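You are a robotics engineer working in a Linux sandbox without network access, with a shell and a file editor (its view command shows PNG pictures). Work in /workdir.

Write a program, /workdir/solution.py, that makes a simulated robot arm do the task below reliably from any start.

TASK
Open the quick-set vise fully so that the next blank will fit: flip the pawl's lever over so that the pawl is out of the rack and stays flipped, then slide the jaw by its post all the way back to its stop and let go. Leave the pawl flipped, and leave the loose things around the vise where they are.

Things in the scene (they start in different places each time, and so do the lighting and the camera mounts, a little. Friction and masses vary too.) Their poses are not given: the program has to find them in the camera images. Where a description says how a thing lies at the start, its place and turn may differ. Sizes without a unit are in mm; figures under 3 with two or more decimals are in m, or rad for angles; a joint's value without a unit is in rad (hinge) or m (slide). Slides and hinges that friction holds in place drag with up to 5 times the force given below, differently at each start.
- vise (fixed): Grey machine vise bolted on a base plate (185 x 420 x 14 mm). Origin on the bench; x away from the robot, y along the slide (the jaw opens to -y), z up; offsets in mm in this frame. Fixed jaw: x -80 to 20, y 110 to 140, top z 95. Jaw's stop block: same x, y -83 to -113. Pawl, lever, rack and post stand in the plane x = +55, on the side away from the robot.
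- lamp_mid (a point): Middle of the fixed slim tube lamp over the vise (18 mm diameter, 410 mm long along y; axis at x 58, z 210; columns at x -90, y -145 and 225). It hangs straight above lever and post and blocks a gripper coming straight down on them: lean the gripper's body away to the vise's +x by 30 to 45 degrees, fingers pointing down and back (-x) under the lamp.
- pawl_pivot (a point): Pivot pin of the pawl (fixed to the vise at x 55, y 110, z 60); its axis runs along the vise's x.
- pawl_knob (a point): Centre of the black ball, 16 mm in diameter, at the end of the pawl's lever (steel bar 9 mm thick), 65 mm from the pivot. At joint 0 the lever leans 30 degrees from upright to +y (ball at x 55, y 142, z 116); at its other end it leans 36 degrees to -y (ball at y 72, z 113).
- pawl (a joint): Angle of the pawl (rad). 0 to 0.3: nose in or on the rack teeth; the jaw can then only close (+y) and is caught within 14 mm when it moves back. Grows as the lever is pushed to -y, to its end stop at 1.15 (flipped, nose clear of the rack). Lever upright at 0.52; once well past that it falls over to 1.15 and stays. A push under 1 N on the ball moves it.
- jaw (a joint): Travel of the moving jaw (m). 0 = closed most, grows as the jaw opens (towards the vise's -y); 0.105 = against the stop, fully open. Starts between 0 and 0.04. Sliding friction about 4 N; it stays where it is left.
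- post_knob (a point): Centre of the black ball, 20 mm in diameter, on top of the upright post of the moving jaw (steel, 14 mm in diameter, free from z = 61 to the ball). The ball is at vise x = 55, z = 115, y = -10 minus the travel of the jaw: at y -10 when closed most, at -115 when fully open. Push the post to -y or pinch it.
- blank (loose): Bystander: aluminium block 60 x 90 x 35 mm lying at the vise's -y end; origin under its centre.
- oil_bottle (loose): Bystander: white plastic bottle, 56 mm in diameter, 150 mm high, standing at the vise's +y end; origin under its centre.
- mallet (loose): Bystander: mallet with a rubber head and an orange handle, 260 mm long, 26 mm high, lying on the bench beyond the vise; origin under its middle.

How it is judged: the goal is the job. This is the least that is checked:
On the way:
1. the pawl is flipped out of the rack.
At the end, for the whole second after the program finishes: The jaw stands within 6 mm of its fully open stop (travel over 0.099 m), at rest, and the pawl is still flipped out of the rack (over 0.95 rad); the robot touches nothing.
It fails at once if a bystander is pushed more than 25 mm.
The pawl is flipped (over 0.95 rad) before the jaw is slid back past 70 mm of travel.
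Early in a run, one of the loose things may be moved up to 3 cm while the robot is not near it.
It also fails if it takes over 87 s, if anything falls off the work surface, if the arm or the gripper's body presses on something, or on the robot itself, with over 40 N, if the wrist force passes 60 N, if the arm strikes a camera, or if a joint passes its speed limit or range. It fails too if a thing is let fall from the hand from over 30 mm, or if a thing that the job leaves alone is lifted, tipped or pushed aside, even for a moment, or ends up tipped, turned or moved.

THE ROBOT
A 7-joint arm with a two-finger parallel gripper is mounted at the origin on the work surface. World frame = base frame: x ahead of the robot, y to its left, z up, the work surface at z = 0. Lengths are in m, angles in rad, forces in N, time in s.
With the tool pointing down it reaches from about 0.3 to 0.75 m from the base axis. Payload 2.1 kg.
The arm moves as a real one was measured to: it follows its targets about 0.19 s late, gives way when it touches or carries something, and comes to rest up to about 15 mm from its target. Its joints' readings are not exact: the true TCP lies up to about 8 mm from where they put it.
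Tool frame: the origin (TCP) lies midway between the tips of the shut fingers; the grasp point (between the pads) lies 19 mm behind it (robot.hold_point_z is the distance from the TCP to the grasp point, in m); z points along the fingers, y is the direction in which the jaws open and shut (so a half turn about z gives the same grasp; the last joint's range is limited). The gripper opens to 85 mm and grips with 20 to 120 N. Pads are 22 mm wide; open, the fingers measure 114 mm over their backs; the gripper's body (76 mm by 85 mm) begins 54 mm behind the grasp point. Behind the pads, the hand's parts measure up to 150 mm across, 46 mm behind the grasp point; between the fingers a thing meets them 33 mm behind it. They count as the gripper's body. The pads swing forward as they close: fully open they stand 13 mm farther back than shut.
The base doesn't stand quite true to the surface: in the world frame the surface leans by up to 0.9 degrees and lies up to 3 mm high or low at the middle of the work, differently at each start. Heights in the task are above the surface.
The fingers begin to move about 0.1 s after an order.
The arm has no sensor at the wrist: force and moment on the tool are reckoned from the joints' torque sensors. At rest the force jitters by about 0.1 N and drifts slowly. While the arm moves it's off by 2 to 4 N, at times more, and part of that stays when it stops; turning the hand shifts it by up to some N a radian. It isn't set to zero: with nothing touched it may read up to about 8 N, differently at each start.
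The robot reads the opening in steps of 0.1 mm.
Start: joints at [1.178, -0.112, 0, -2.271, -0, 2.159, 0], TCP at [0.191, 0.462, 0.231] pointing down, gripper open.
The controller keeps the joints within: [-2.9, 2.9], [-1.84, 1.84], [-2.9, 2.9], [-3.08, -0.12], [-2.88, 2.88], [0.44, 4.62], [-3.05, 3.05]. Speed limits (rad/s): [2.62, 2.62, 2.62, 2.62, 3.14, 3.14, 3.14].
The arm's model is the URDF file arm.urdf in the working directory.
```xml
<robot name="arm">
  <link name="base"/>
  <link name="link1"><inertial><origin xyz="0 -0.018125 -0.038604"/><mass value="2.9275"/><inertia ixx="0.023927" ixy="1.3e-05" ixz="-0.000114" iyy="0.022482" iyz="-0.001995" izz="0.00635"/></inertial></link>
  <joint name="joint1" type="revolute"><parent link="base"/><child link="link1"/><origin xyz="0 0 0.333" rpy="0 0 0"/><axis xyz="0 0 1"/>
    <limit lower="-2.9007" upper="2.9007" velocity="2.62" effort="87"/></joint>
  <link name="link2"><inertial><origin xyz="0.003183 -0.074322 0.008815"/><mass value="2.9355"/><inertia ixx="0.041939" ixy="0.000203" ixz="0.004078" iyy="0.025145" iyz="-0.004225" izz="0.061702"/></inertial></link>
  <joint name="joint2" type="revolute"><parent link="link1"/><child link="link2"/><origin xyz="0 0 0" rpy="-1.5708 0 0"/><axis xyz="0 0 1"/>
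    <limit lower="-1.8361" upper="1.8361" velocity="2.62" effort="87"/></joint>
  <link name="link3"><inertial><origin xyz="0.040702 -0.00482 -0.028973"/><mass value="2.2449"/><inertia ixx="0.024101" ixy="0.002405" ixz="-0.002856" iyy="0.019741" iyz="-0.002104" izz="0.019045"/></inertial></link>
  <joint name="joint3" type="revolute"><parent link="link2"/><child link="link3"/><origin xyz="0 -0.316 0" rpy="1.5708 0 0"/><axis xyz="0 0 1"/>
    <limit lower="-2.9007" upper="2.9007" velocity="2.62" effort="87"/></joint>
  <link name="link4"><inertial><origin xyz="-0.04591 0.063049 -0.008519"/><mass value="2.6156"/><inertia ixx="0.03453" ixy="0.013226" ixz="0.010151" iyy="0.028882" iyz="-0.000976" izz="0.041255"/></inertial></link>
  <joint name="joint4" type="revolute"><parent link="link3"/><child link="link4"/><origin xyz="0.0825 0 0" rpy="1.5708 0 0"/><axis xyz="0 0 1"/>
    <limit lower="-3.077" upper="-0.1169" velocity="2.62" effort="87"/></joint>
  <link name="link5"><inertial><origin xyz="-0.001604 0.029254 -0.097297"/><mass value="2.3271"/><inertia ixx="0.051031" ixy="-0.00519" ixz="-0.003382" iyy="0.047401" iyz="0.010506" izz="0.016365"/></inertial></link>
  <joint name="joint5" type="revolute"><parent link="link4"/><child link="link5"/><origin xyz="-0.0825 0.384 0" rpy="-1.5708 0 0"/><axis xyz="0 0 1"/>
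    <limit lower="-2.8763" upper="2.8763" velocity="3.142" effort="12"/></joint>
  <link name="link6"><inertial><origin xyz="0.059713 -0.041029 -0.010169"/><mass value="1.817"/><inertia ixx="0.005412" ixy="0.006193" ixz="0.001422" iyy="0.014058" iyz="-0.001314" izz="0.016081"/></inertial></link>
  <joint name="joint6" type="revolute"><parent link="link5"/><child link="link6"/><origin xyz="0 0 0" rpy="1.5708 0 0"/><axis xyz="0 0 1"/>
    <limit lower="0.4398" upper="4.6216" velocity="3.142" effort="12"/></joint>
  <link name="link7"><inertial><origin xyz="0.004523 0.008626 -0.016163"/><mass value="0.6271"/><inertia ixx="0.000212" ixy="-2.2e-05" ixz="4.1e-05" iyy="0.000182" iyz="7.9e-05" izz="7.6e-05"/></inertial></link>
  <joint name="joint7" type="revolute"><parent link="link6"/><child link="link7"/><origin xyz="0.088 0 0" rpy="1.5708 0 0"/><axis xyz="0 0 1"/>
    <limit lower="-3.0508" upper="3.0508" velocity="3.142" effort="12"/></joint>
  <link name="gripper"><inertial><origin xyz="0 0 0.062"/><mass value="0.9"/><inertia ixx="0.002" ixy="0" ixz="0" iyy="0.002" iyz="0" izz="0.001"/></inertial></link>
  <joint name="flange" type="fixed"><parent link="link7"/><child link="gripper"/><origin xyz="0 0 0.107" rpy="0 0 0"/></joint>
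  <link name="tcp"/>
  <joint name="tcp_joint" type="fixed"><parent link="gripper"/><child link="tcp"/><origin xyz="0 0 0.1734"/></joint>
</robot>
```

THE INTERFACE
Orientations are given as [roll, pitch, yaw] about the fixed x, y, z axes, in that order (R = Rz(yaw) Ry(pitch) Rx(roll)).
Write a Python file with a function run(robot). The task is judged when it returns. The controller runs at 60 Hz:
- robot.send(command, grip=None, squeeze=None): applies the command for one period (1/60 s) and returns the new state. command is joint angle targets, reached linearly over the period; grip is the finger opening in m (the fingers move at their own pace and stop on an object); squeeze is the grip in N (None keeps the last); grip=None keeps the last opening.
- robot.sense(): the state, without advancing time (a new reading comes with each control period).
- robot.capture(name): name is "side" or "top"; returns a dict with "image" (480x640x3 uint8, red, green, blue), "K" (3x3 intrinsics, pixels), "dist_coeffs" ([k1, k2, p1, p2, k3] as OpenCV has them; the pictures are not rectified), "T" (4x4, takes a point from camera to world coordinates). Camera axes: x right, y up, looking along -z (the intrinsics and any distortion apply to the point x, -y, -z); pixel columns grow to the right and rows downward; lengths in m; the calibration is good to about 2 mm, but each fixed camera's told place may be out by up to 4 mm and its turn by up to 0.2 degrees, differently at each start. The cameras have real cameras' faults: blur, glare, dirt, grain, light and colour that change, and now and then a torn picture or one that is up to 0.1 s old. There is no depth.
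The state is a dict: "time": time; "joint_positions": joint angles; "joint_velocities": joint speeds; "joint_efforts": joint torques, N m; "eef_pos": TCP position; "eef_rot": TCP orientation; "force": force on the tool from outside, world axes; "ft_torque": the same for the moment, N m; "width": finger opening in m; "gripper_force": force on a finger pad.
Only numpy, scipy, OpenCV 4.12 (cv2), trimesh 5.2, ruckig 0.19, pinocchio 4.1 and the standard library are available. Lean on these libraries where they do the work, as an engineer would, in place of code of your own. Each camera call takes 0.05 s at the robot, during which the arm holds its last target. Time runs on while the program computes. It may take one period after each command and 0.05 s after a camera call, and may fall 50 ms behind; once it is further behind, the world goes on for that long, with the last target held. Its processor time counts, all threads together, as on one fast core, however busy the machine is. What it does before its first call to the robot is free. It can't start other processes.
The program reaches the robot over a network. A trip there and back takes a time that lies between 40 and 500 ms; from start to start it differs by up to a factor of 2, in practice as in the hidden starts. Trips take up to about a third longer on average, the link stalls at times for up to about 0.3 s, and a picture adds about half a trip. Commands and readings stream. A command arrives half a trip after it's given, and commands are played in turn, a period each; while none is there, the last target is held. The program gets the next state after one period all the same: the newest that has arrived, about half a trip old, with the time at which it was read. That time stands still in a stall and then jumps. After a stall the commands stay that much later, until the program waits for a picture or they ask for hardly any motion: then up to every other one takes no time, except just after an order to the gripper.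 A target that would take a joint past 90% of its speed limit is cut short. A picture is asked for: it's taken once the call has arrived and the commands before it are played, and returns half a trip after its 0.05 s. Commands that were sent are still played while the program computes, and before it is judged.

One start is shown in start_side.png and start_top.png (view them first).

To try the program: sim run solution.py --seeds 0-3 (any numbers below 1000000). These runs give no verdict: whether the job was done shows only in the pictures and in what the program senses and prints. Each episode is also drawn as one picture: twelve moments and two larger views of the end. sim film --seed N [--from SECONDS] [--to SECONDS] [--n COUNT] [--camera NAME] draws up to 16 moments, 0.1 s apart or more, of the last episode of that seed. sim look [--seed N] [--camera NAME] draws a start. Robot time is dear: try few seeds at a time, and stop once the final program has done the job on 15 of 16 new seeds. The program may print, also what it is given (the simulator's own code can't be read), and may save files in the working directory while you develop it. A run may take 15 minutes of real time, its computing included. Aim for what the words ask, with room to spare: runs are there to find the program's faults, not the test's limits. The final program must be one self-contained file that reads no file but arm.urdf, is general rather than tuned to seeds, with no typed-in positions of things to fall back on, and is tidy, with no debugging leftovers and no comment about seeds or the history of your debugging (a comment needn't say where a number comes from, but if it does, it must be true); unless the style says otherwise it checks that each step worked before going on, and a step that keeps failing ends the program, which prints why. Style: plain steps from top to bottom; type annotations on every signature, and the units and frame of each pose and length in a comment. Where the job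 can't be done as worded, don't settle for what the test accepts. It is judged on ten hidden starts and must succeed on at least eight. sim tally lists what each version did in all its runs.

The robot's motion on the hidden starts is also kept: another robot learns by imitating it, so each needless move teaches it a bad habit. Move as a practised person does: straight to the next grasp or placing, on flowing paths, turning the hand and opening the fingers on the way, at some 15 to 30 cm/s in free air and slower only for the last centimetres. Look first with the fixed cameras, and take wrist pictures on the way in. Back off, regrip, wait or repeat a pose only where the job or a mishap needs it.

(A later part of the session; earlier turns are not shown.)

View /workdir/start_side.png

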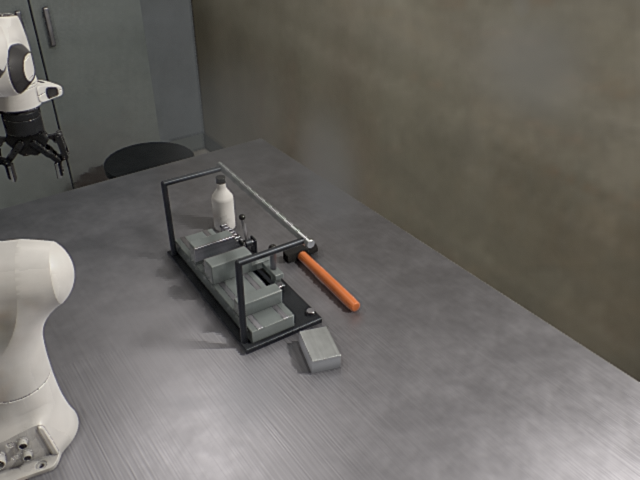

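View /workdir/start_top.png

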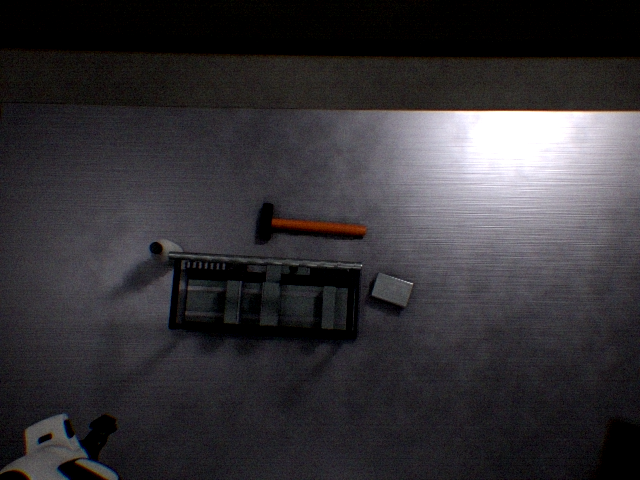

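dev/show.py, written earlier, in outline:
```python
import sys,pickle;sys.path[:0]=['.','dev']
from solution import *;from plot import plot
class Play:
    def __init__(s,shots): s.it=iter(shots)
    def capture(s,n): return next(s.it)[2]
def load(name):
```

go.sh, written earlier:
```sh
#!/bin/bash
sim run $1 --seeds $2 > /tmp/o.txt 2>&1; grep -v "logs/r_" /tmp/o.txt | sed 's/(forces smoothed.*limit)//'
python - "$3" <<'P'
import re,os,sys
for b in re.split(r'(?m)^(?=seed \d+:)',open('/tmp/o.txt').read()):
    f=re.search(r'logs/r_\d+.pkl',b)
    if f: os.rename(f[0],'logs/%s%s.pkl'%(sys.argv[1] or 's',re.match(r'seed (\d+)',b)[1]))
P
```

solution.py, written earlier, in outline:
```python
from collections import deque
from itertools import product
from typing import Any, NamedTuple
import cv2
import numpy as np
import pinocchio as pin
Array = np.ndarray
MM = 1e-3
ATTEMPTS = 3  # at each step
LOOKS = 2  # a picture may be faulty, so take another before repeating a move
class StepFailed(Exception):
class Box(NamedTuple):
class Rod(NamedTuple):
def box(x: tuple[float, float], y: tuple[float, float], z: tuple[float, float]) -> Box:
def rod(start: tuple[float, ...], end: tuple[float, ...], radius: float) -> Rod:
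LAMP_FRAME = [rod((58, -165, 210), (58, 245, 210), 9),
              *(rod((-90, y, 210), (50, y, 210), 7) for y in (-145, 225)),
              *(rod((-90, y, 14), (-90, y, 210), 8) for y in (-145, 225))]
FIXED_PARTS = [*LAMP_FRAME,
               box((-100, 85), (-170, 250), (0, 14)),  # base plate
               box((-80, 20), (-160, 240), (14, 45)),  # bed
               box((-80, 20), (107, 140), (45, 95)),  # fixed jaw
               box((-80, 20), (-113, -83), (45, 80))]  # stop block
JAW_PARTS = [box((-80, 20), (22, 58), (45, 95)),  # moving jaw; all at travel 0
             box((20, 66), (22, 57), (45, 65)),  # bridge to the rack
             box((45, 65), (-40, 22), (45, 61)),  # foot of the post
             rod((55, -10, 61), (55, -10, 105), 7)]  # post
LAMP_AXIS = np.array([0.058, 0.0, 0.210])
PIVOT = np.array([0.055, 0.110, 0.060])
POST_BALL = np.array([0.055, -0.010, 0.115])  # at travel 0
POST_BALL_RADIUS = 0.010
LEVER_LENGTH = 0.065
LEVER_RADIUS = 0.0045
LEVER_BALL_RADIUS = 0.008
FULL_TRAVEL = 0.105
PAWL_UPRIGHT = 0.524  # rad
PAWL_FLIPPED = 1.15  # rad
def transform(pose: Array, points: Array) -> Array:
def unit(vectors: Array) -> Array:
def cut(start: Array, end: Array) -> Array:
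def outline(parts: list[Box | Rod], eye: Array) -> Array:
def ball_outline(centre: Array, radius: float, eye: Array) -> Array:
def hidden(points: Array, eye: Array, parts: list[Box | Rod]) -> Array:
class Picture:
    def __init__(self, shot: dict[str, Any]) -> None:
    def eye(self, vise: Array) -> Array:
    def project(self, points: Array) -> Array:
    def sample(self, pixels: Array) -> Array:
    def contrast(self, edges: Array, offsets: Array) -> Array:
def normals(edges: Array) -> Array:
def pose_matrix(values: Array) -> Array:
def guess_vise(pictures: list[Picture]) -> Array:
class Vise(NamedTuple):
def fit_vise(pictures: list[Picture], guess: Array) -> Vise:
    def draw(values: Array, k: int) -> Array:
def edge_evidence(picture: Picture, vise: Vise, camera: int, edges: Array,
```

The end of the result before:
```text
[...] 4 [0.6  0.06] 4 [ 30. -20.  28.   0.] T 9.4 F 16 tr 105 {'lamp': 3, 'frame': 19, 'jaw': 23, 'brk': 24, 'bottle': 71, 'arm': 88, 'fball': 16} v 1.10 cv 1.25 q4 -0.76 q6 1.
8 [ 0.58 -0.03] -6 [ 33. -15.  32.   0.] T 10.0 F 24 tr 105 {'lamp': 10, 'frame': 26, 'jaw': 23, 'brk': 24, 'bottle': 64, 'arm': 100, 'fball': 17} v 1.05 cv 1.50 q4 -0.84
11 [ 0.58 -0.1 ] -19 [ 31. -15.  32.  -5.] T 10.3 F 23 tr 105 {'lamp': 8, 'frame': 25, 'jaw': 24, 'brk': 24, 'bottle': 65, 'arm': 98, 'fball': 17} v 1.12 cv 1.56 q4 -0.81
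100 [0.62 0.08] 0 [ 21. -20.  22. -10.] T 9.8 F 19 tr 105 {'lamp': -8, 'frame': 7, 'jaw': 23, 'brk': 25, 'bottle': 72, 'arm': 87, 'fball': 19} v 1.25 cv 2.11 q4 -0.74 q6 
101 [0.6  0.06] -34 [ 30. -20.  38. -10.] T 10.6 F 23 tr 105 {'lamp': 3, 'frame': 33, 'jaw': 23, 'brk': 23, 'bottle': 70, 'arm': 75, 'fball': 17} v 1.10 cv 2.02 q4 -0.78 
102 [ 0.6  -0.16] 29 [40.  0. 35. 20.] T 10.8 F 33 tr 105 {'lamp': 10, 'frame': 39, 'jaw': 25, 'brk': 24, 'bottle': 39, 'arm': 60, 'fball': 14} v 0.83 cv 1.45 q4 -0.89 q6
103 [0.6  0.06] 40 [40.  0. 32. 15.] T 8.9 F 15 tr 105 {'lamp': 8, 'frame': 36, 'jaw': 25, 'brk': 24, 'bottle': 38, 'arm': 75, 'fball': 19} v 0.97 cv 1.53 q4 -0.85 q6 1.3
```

```bash
cd /workdir; sim run solution.py --seeds 1000-1005 | sed 's/(forces smoothed.*limit)//'
```

```text
seed 1000: ran (14.36 s, 0.45 s of it while the program computed)
  peaks : {'wrist_N': 27.34, 'joint_speed': 0.47}
  printed:
    Vise at [ 0.618 -0.099] m, jaw at 7 mm; leaning 24 degrees at the lever, 21 at the post.
    Pushed with 19 N; the jaw is at 104 mm of travel.
    Done: the pawl is flipped and the jaw is at its stop.
seed 1001: ran (13.51 s, 0.45 s of it while the program computed)
  peaks : {'wrist_N': 23.51, 'joint_speed': 0.32}
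  printed:
    Vise at [ 0.463 -0.022] m, jaw at 16 mm; leaning 40 degrees at the lever, 40 at the post.
    Pushed with 16 N; the jaw is at 105 mm of travel.
    Done: the pawl is flipped and the jaw is at its stop.
seed 1002: ran (13.24 s, 0.44 s of it while the program computed)
  peaks : {'wrist_N': 24.89, 'joint_speed': 0.28}
  printed:
    Vise at [0.43  0.002] m, jaw at 0 mm; leaning 40 degrees at the lever, 40 at the post.
    Pushed with 17 N; the jaw is at 105 mm of travel.
    Done: the pawl is flipped and the jaw is at its stop.
seed 1003: ran (13.61 s, 0.45 s of it while the program computed)
  peaks : {'wrist_N': 20.66, 'joint_speed': 0.4}
  printed:
    Vise at [ 0.572 -0.012] m, jaw at 18 mm; leaning 32 degrees at the lever, 34 at the post.
    Pushed with 15 N; the jaw is at 106 mm of travel.
    Done: the pawl is flipped and the jaw is at its stop.
seed 1004: ran (12.97 s, 0.43 s of it while the program computed)
  peaks : {'wrist_N': 15.07, 'joint_speed': 0.35}
  printed:
    Vise at [ 0.508 -0.101] m, jaw at 30 mm; leaning 40 degrees at the lever, 40 at the post.
    Pushed with 8 N; the jaw is at 105 mm of travel.
    Done: the pawl is flipped and the jaw is at its stop.
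seed 1005: ran (13.15 s, 0.41 s of it while the program computed)
  peaks : {'wrist_N': 20.86, 'joint_speed': 0.32}
  printed:
    Vise at [ 0.463 -0.079] m, jaw at 28 mm; leaning 40 degrees at the lever, 40 at the post.
    Pushed with 16 N; the jaw is at 103 mm of travel.
    Done: the pawl is flipped and the jaw is at its stop.
seed 1000 drawn, picture: /workdir/pics/film_32_1000.png
seed 1001 drawn, picture: /workdir/pics/film_32_1001.png
seed 1002 drawn, picture: /workdir/pics/film_32_1002.png
seed 1003 drawn, picture: /workdir/pics/film_32_1003.png
seed 1004 drawn, picture: /workdir/pics/film_32_1004.png
seed 1005 drawn, picture: /workdir/pics/film_32_1005.png
6 run
```

```bash
cd /workdir; dev/go.sh dev/logged.py 1000; python dev/show.py s1000 s4; python - <<'E'
import sys;sys.path[:0]=['.','dev']
from show import *
log,shots,sc=load('s1000');V=sc.vise.pose;print(np.degrees(np.arctan2(V[1,0],V[0,0])),np.degrees(choose_lean(V,LEVER_HEIGHT,(BEHIND_LEVER,LEVER_OVER))[:2]),np.degrees(choose_lean(V,POST_HEIGHT,(PAST_LEVER,PAST_STOP))[:2]))
E
```

View /workdir/pics/p.png

View /workdir/pics/film_32_1000.png

```text
seed 1000: ran (14.24 s, 0.53 s of it while the program computed)
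  peaks : {'wrist_N': 25.37, 'joint_speed': 0.47}
  printed:
    Vise at [ 0.618 -0.099] m, jaw at 7 mm; leaning 24 degrees at the lever, 21 at the post.
    Pushed with 17 N; the jaw is at 104 mm of travel.
    Done: the pawl is flipped and the jaw is at its stop.
seed 1000 drawn, picture: /workdir/pics/film_33_1000.png
1 run
-7.407122383911947 [ 24. -20.] [21. 10.]
```

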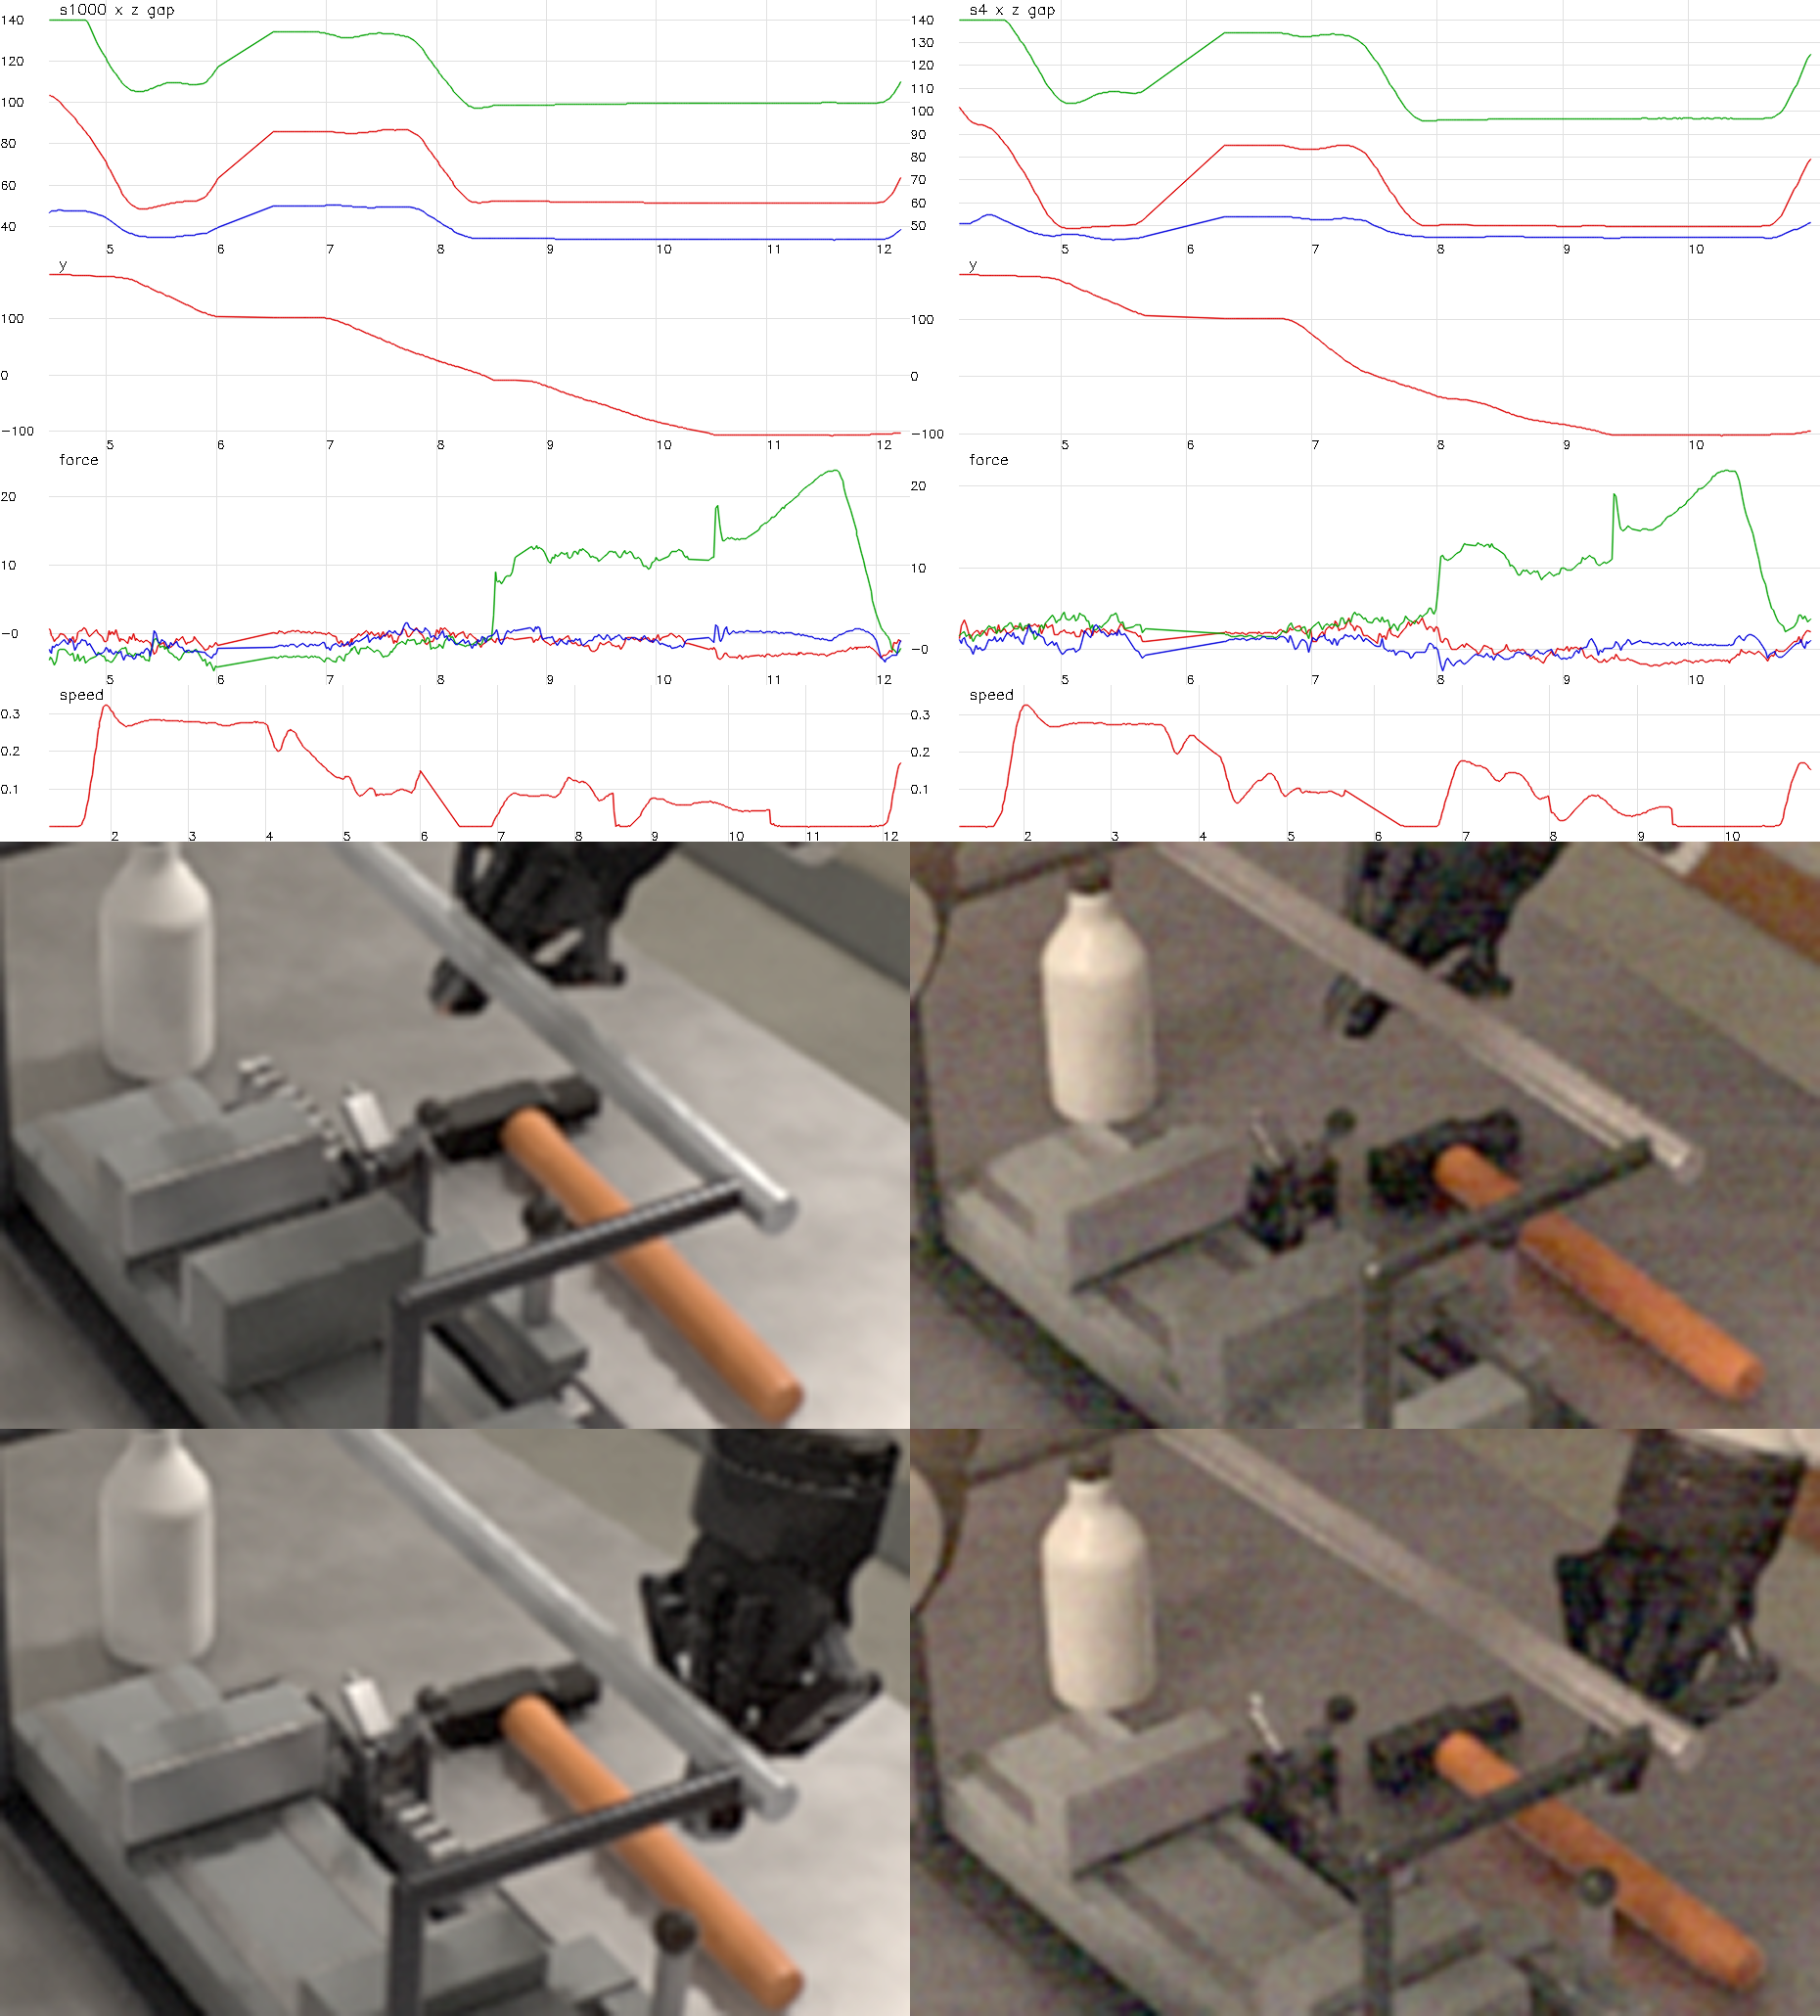

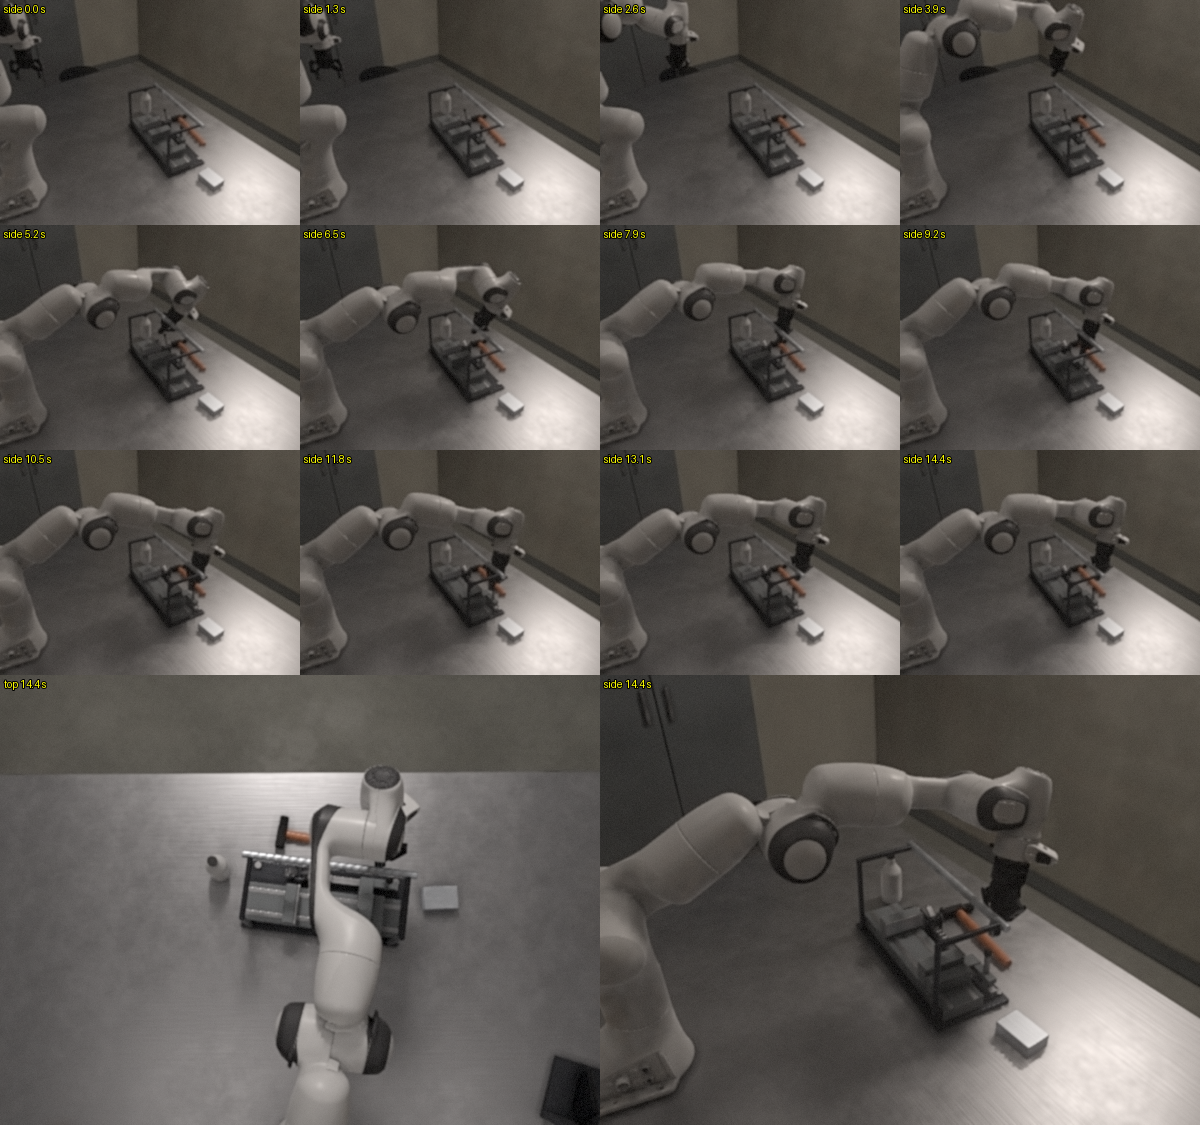

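```bash
cd /workdir; for r in 1006-1010 1011-1015; do sim run solution.py --seeds $r | sed 's/(forces smoothed.*limit)//' | grep -v "printed:"; done; python - <<'E'
import sys;sys.path[:0]=['.']
from solution import *
for yaw in (-30,-15,0,15,30):
    out=[]
    for r in np.arange(.55,.7,.005):
        V=pose_matrix(np.array([r,0,0,0,0,np.radians(yaw)]))
        try: out.append((r,min(choose_lean(V,LEVER_HEIGHT,(BEHIND_LEVER,LEVER_OVER)).tilt,choose_lean(V,POST_HEIGHT,(PAST_LEVER,PAST_STOP)).tilt)))
        except StepFailed: break
    print(yaw,'30 deg up to %.3f'%max(r for r,t in out if t>.52),'max %.3f'%out[-1][0])
E
```

```text
seed 1006: ran (13.76 s, 0.46 s of it while the program computed)
  peaks : {'wrist_N': 16.84, 'joint_speed': 0.32}
    Vise at [ 0.483 -0.009] m, jaw at 14 mm; leaning 40 degrees at the lever, 40 at the post.
    Pushed with 8 N; the jaw is at 106 mm of travel.
    Done: the pawl is flipped and the jaw is at its stop.
seed 1007: ran (12.91 s, 0.43 s of it while the program computed)
  peaks : {'wrist_N': 21.8, 'joint_speed': 0.33}
    Vise at [0.491 0.036] m, jaw at 23 mm; leaning 40 degrees at the lever, 40 at the post.
    Pushed with 13 N; the jaw is at 104 mm of travel.
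    Done: the pawl is flipped and the jaw is at its stop.
seed 1008: ran (13.56 s, 0.45 s of it while the program computed)
  peaks : {'wrist_N': 23.18, 'joint_speed': 0.37}
    Vise at [0.52 0.07] m, jaw at 16 mm; leaning 40 degrees at the lever, 40 at the post.
    Pushed with 12 N; the jaw is at 105 mm of travel.
    Done: the pawl is flipped and the jaw is at its stop.
seed 1009: ran (13.99 s, 0.44 s of it while the program computed)
  peaks : {'wrist_N': 27.06, 'joint_speed': 0.35}
    Vise at [ 0.581 -0.1  ] m, jaw at 30 mm; leaning 37 degrees at the lever, 33 at the post.
    Pushed with 17 N; the jaw is at 105 mm of travel.
    Done: the pawl is flipped and the jaw is at its stop.
seed 1010: ran (12.4 s, 0.44 s of it while the program computed)
  peaks : {'wrist_N': 18.79, 'joint_speed': 0.4}
    Vise at [0.564 0.069] m, jaw at 26 mm; leaning 32 degrees at the lever, 34 at the post.
    Pushed with 13 N; the jaw is at 104 mm of travel.
    Done: the pawl is flipped and the jaw is at its stop.
seed 1006 drawn, picture: /workdir/pics/film_38_1006.png
seed 1007 drawn, picture: /workdir/pics/film_38_1007.png
seed 1008 drawn, picture: /workdir/pics/film_38_1008.png
seed 1009 drawn, picture: /workdir/pics/film_38_1009.png
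seed 1010 drawn, picture: /workdir/pics/film_38_1010.png
5 run
seed 1011: ran (13.09 s, 0.47 s of it while the program computed)
  peaks : {'wrist_N': 15.35, 'joint_speed': 0.36}
    Vise at [ 0.509 -0.055] m, jaw at 8 mm; leaning 40 degrees at the lever, 40 at the post.
    Pushed with 8 N; the jaw is at 105 mm of travel.
    Done: the pawl is flipped and the jaw is at its stop.
seed 1012: ran (13.5 s, 0.46 s of it while the program computed)
  peaks : {'wrist_N': 22.89, 'joint_speed': 0.36}
    Vise at [0.533 0.04 ] m, jaw at 12 mm; leaning 40 degrees at the lever, 39 at the post.
    Pushed with 12 N; the jaw is at 105 mm of travel.
    Done: the pawl is flipped and the jaw is at its stop.
seed 1013: ran (13.62 s, 0.47 s of it while the program computed)
  peaks : {'wrist_N': 24.94, 'joint_speed': 0.43}
    Vise at [ 0.608 -0.089] m, jaw at 36 mm; leaning 30 degrees at the lever, 29 at the post.
    Pushed with 15 N; the jaw is at 105 mm of travel.
    Done: the pawl is flipped and the jaw is at its stop.
seed 1014: ran (13.69 s, 0.45 s of it while the program computed)
  peaks : {'wrist_N': 23.12, 'joint_speed': 0.35}
    Vise at [ 0.616 -0.072] m, jaw at 20 mm; leaning 35 degrees at the lever, 31 at the post.
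    Pushed with 11 N; the jaw is at 106 mm of travel.
    Done: the pawl is flipped and the jaw is at its stop.
seed 1015: ran (14.15 s, 0.5 s of it while the program computed)
  peaks : {'wrist_N': 25.82, 'joint_speed': 0.38}
    Vise at [ 0.512 -0.084] m, jaw at 22 mm; leaning 40 degrees at the lever, 40 at the post.
    Pushed with 16 N; the jaw is at 105 mm of travel.
    Done: the pawl is flipped and the jaw is at its stop.
seed 1011 drawn, picture: /workdir/pics/film_43_1011.png
seed 1012 drawn, picture: /workdir/pics/film_43_1012.png
seed 1013 drawn, picture: /workdir/pics/film_43_1013.png
seed 1014 drawn, picture: /workdir/pics/film_43_1014.png
seed 1015 drawn, picture: /workdir/pics/film_43_1015.png
5 run
-30 30 deg up to 0.600 max 0.625
-15 30 deg up to 0.595 max 0.625
0 30 deg up to 0.590 max 0.630
15 30 deg up to 0.610 max 0.645
30 30 deg up to 0.625 max 0.655
```

```bash
cd /workdir; python - <<'E'
import cv2,glob,numpy as np
ims=[]
for s in range(1000,1016):
    f=sorted(glob.glob(f'pics/film_*_{s}.png'))[0];im=cv2.imread(f)[675:,600:]
    c=im[150:430,130:430].astype(np.float32);c=(255*(c/np.percentile(c,99)).clip(0,1)**.7).astype(np.uint8)
    c=cv2.resize(c,(480,448),interpolation=cv2.INTER_CUBIC);cv2.putText(c,str(s),(5,20),0,.7,(0,255,255),2);ims.append(c)
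cv2.imwrite('pics/p.png',np.vstack([np.hstack(ims[i:i+4]) for i in range(0,16,4)]))
E
sim tally; grep -n "print" solution.py
```

View /workdir/pics/p.png

```text
version 1, dev/grab.py: 2 runs, on seeds 0-1; peak wrist force 0 N, highest fall 0 mm, largest shift of a thing to be left alone 0 mm
version 2, dev/grab.py: 10 runs, on seeds 2-11; peak wrist force 0 N, highest fall 0 mm, largest shift of a thing to be left alone 0 mm
version 3, dev/air.py: 2 runs, on seeds 0-1; peak wrist force 1 N, highest fall 0 mm, largest shift of a thing to be left alone 0 mm
version 4, dev/logged.py: 9 runs, on seeds 0-1,4,6,8,11,1000; peak wrist force 26 N, highest fall 0 mm, largest shift of a thing to be left alone 0 mm
version 5, dev/probe.py: 2 runs, on seeds 2-3; peak wrist force 12 N, highest fall 0 mm, largest shift of a thing to be left alone 0 mm
version 6, dev/fault.py: 1 runs, on seeds 7; peak wrist force 25 N, highest fall 0 mm, largest shift of a thing to be left alone 0 mm
version 7, dev/jam.py: 1 runs, on seeds 10; peak wrist force 44 N, highest fall 0 mm, largest shift of a thing to be left alone 0 mm
version 8, solution.py as it stands: 16 runs, on seeds 1000-1015; peak wrist force 27 N, highest fall 0 mm, largest shift of a thing to be left alone 0 mm
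555:        print("The lever is not flipped.")
597:                print(f"Pushed with {force:.0f} N; the jaw is at {travel / MM:.0f} mm of travel.")
601:        print(f"The jaw is only at {travel / MM:.0f} mm of travel.")
611:        print(f"Vise at {scene.vise.pose[:2, 3].round(3)} m, jaw at {scene.travel / MM:.0f} mm; "
618:        print("Done: the pawl is flipped and the jaw is at its stop.")
620:        print(f"Stopped: {failure}.")
```

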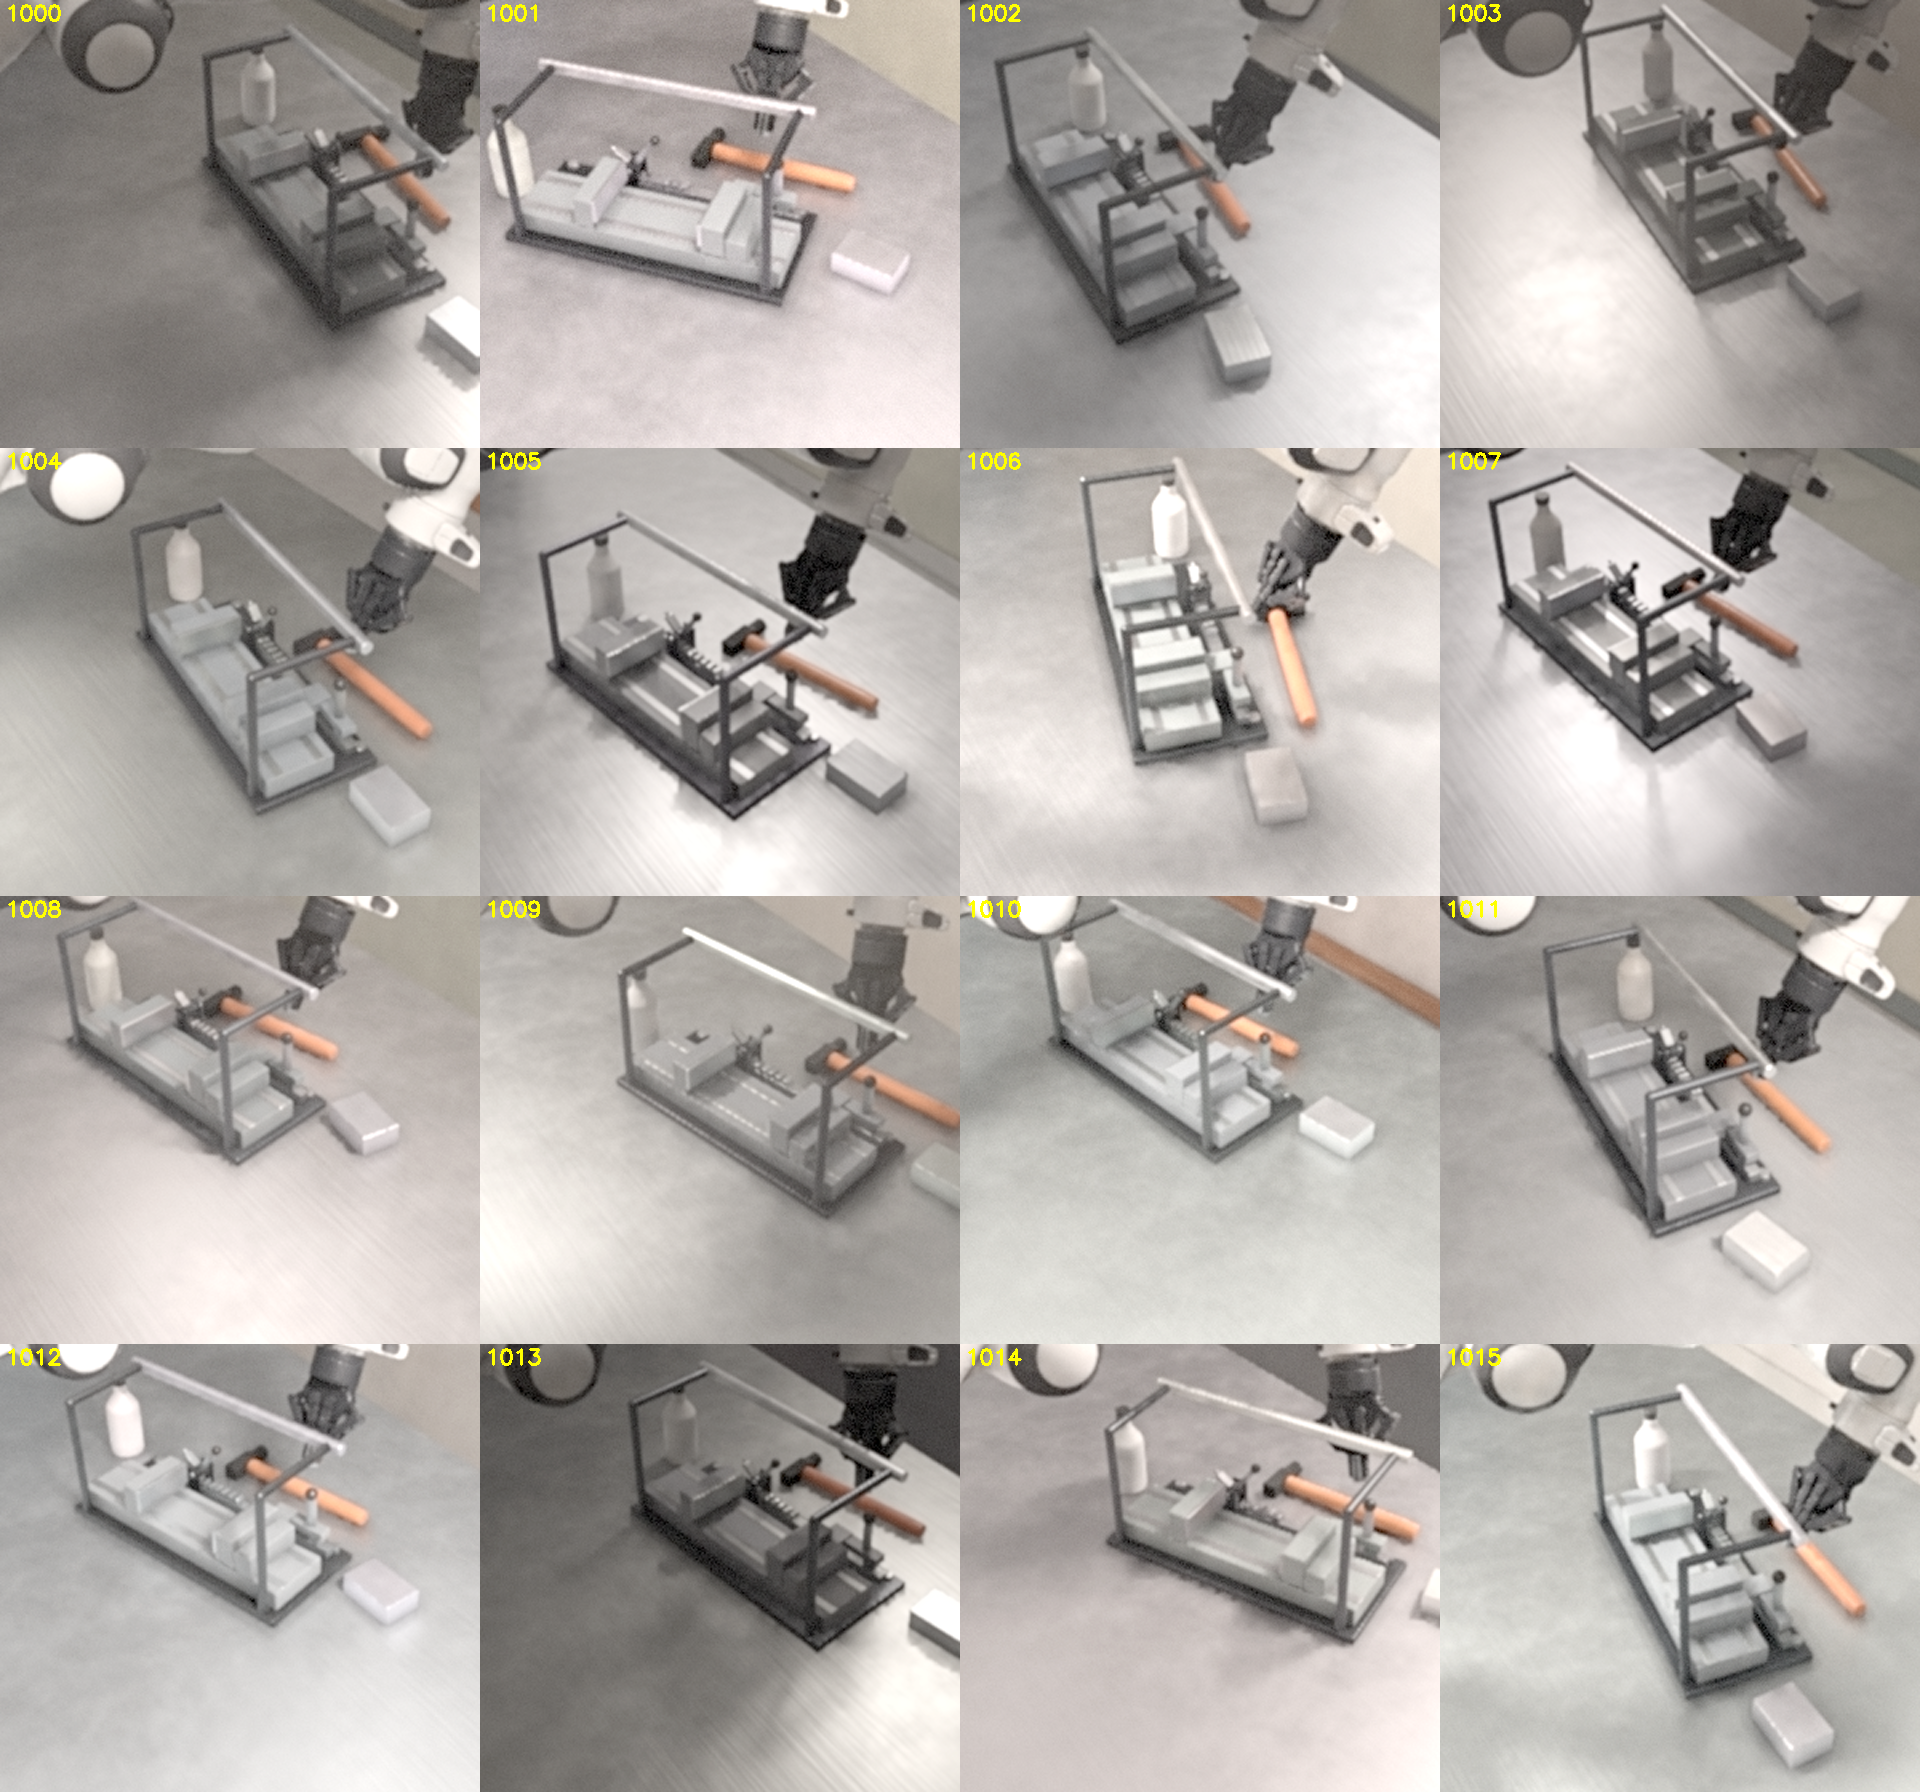

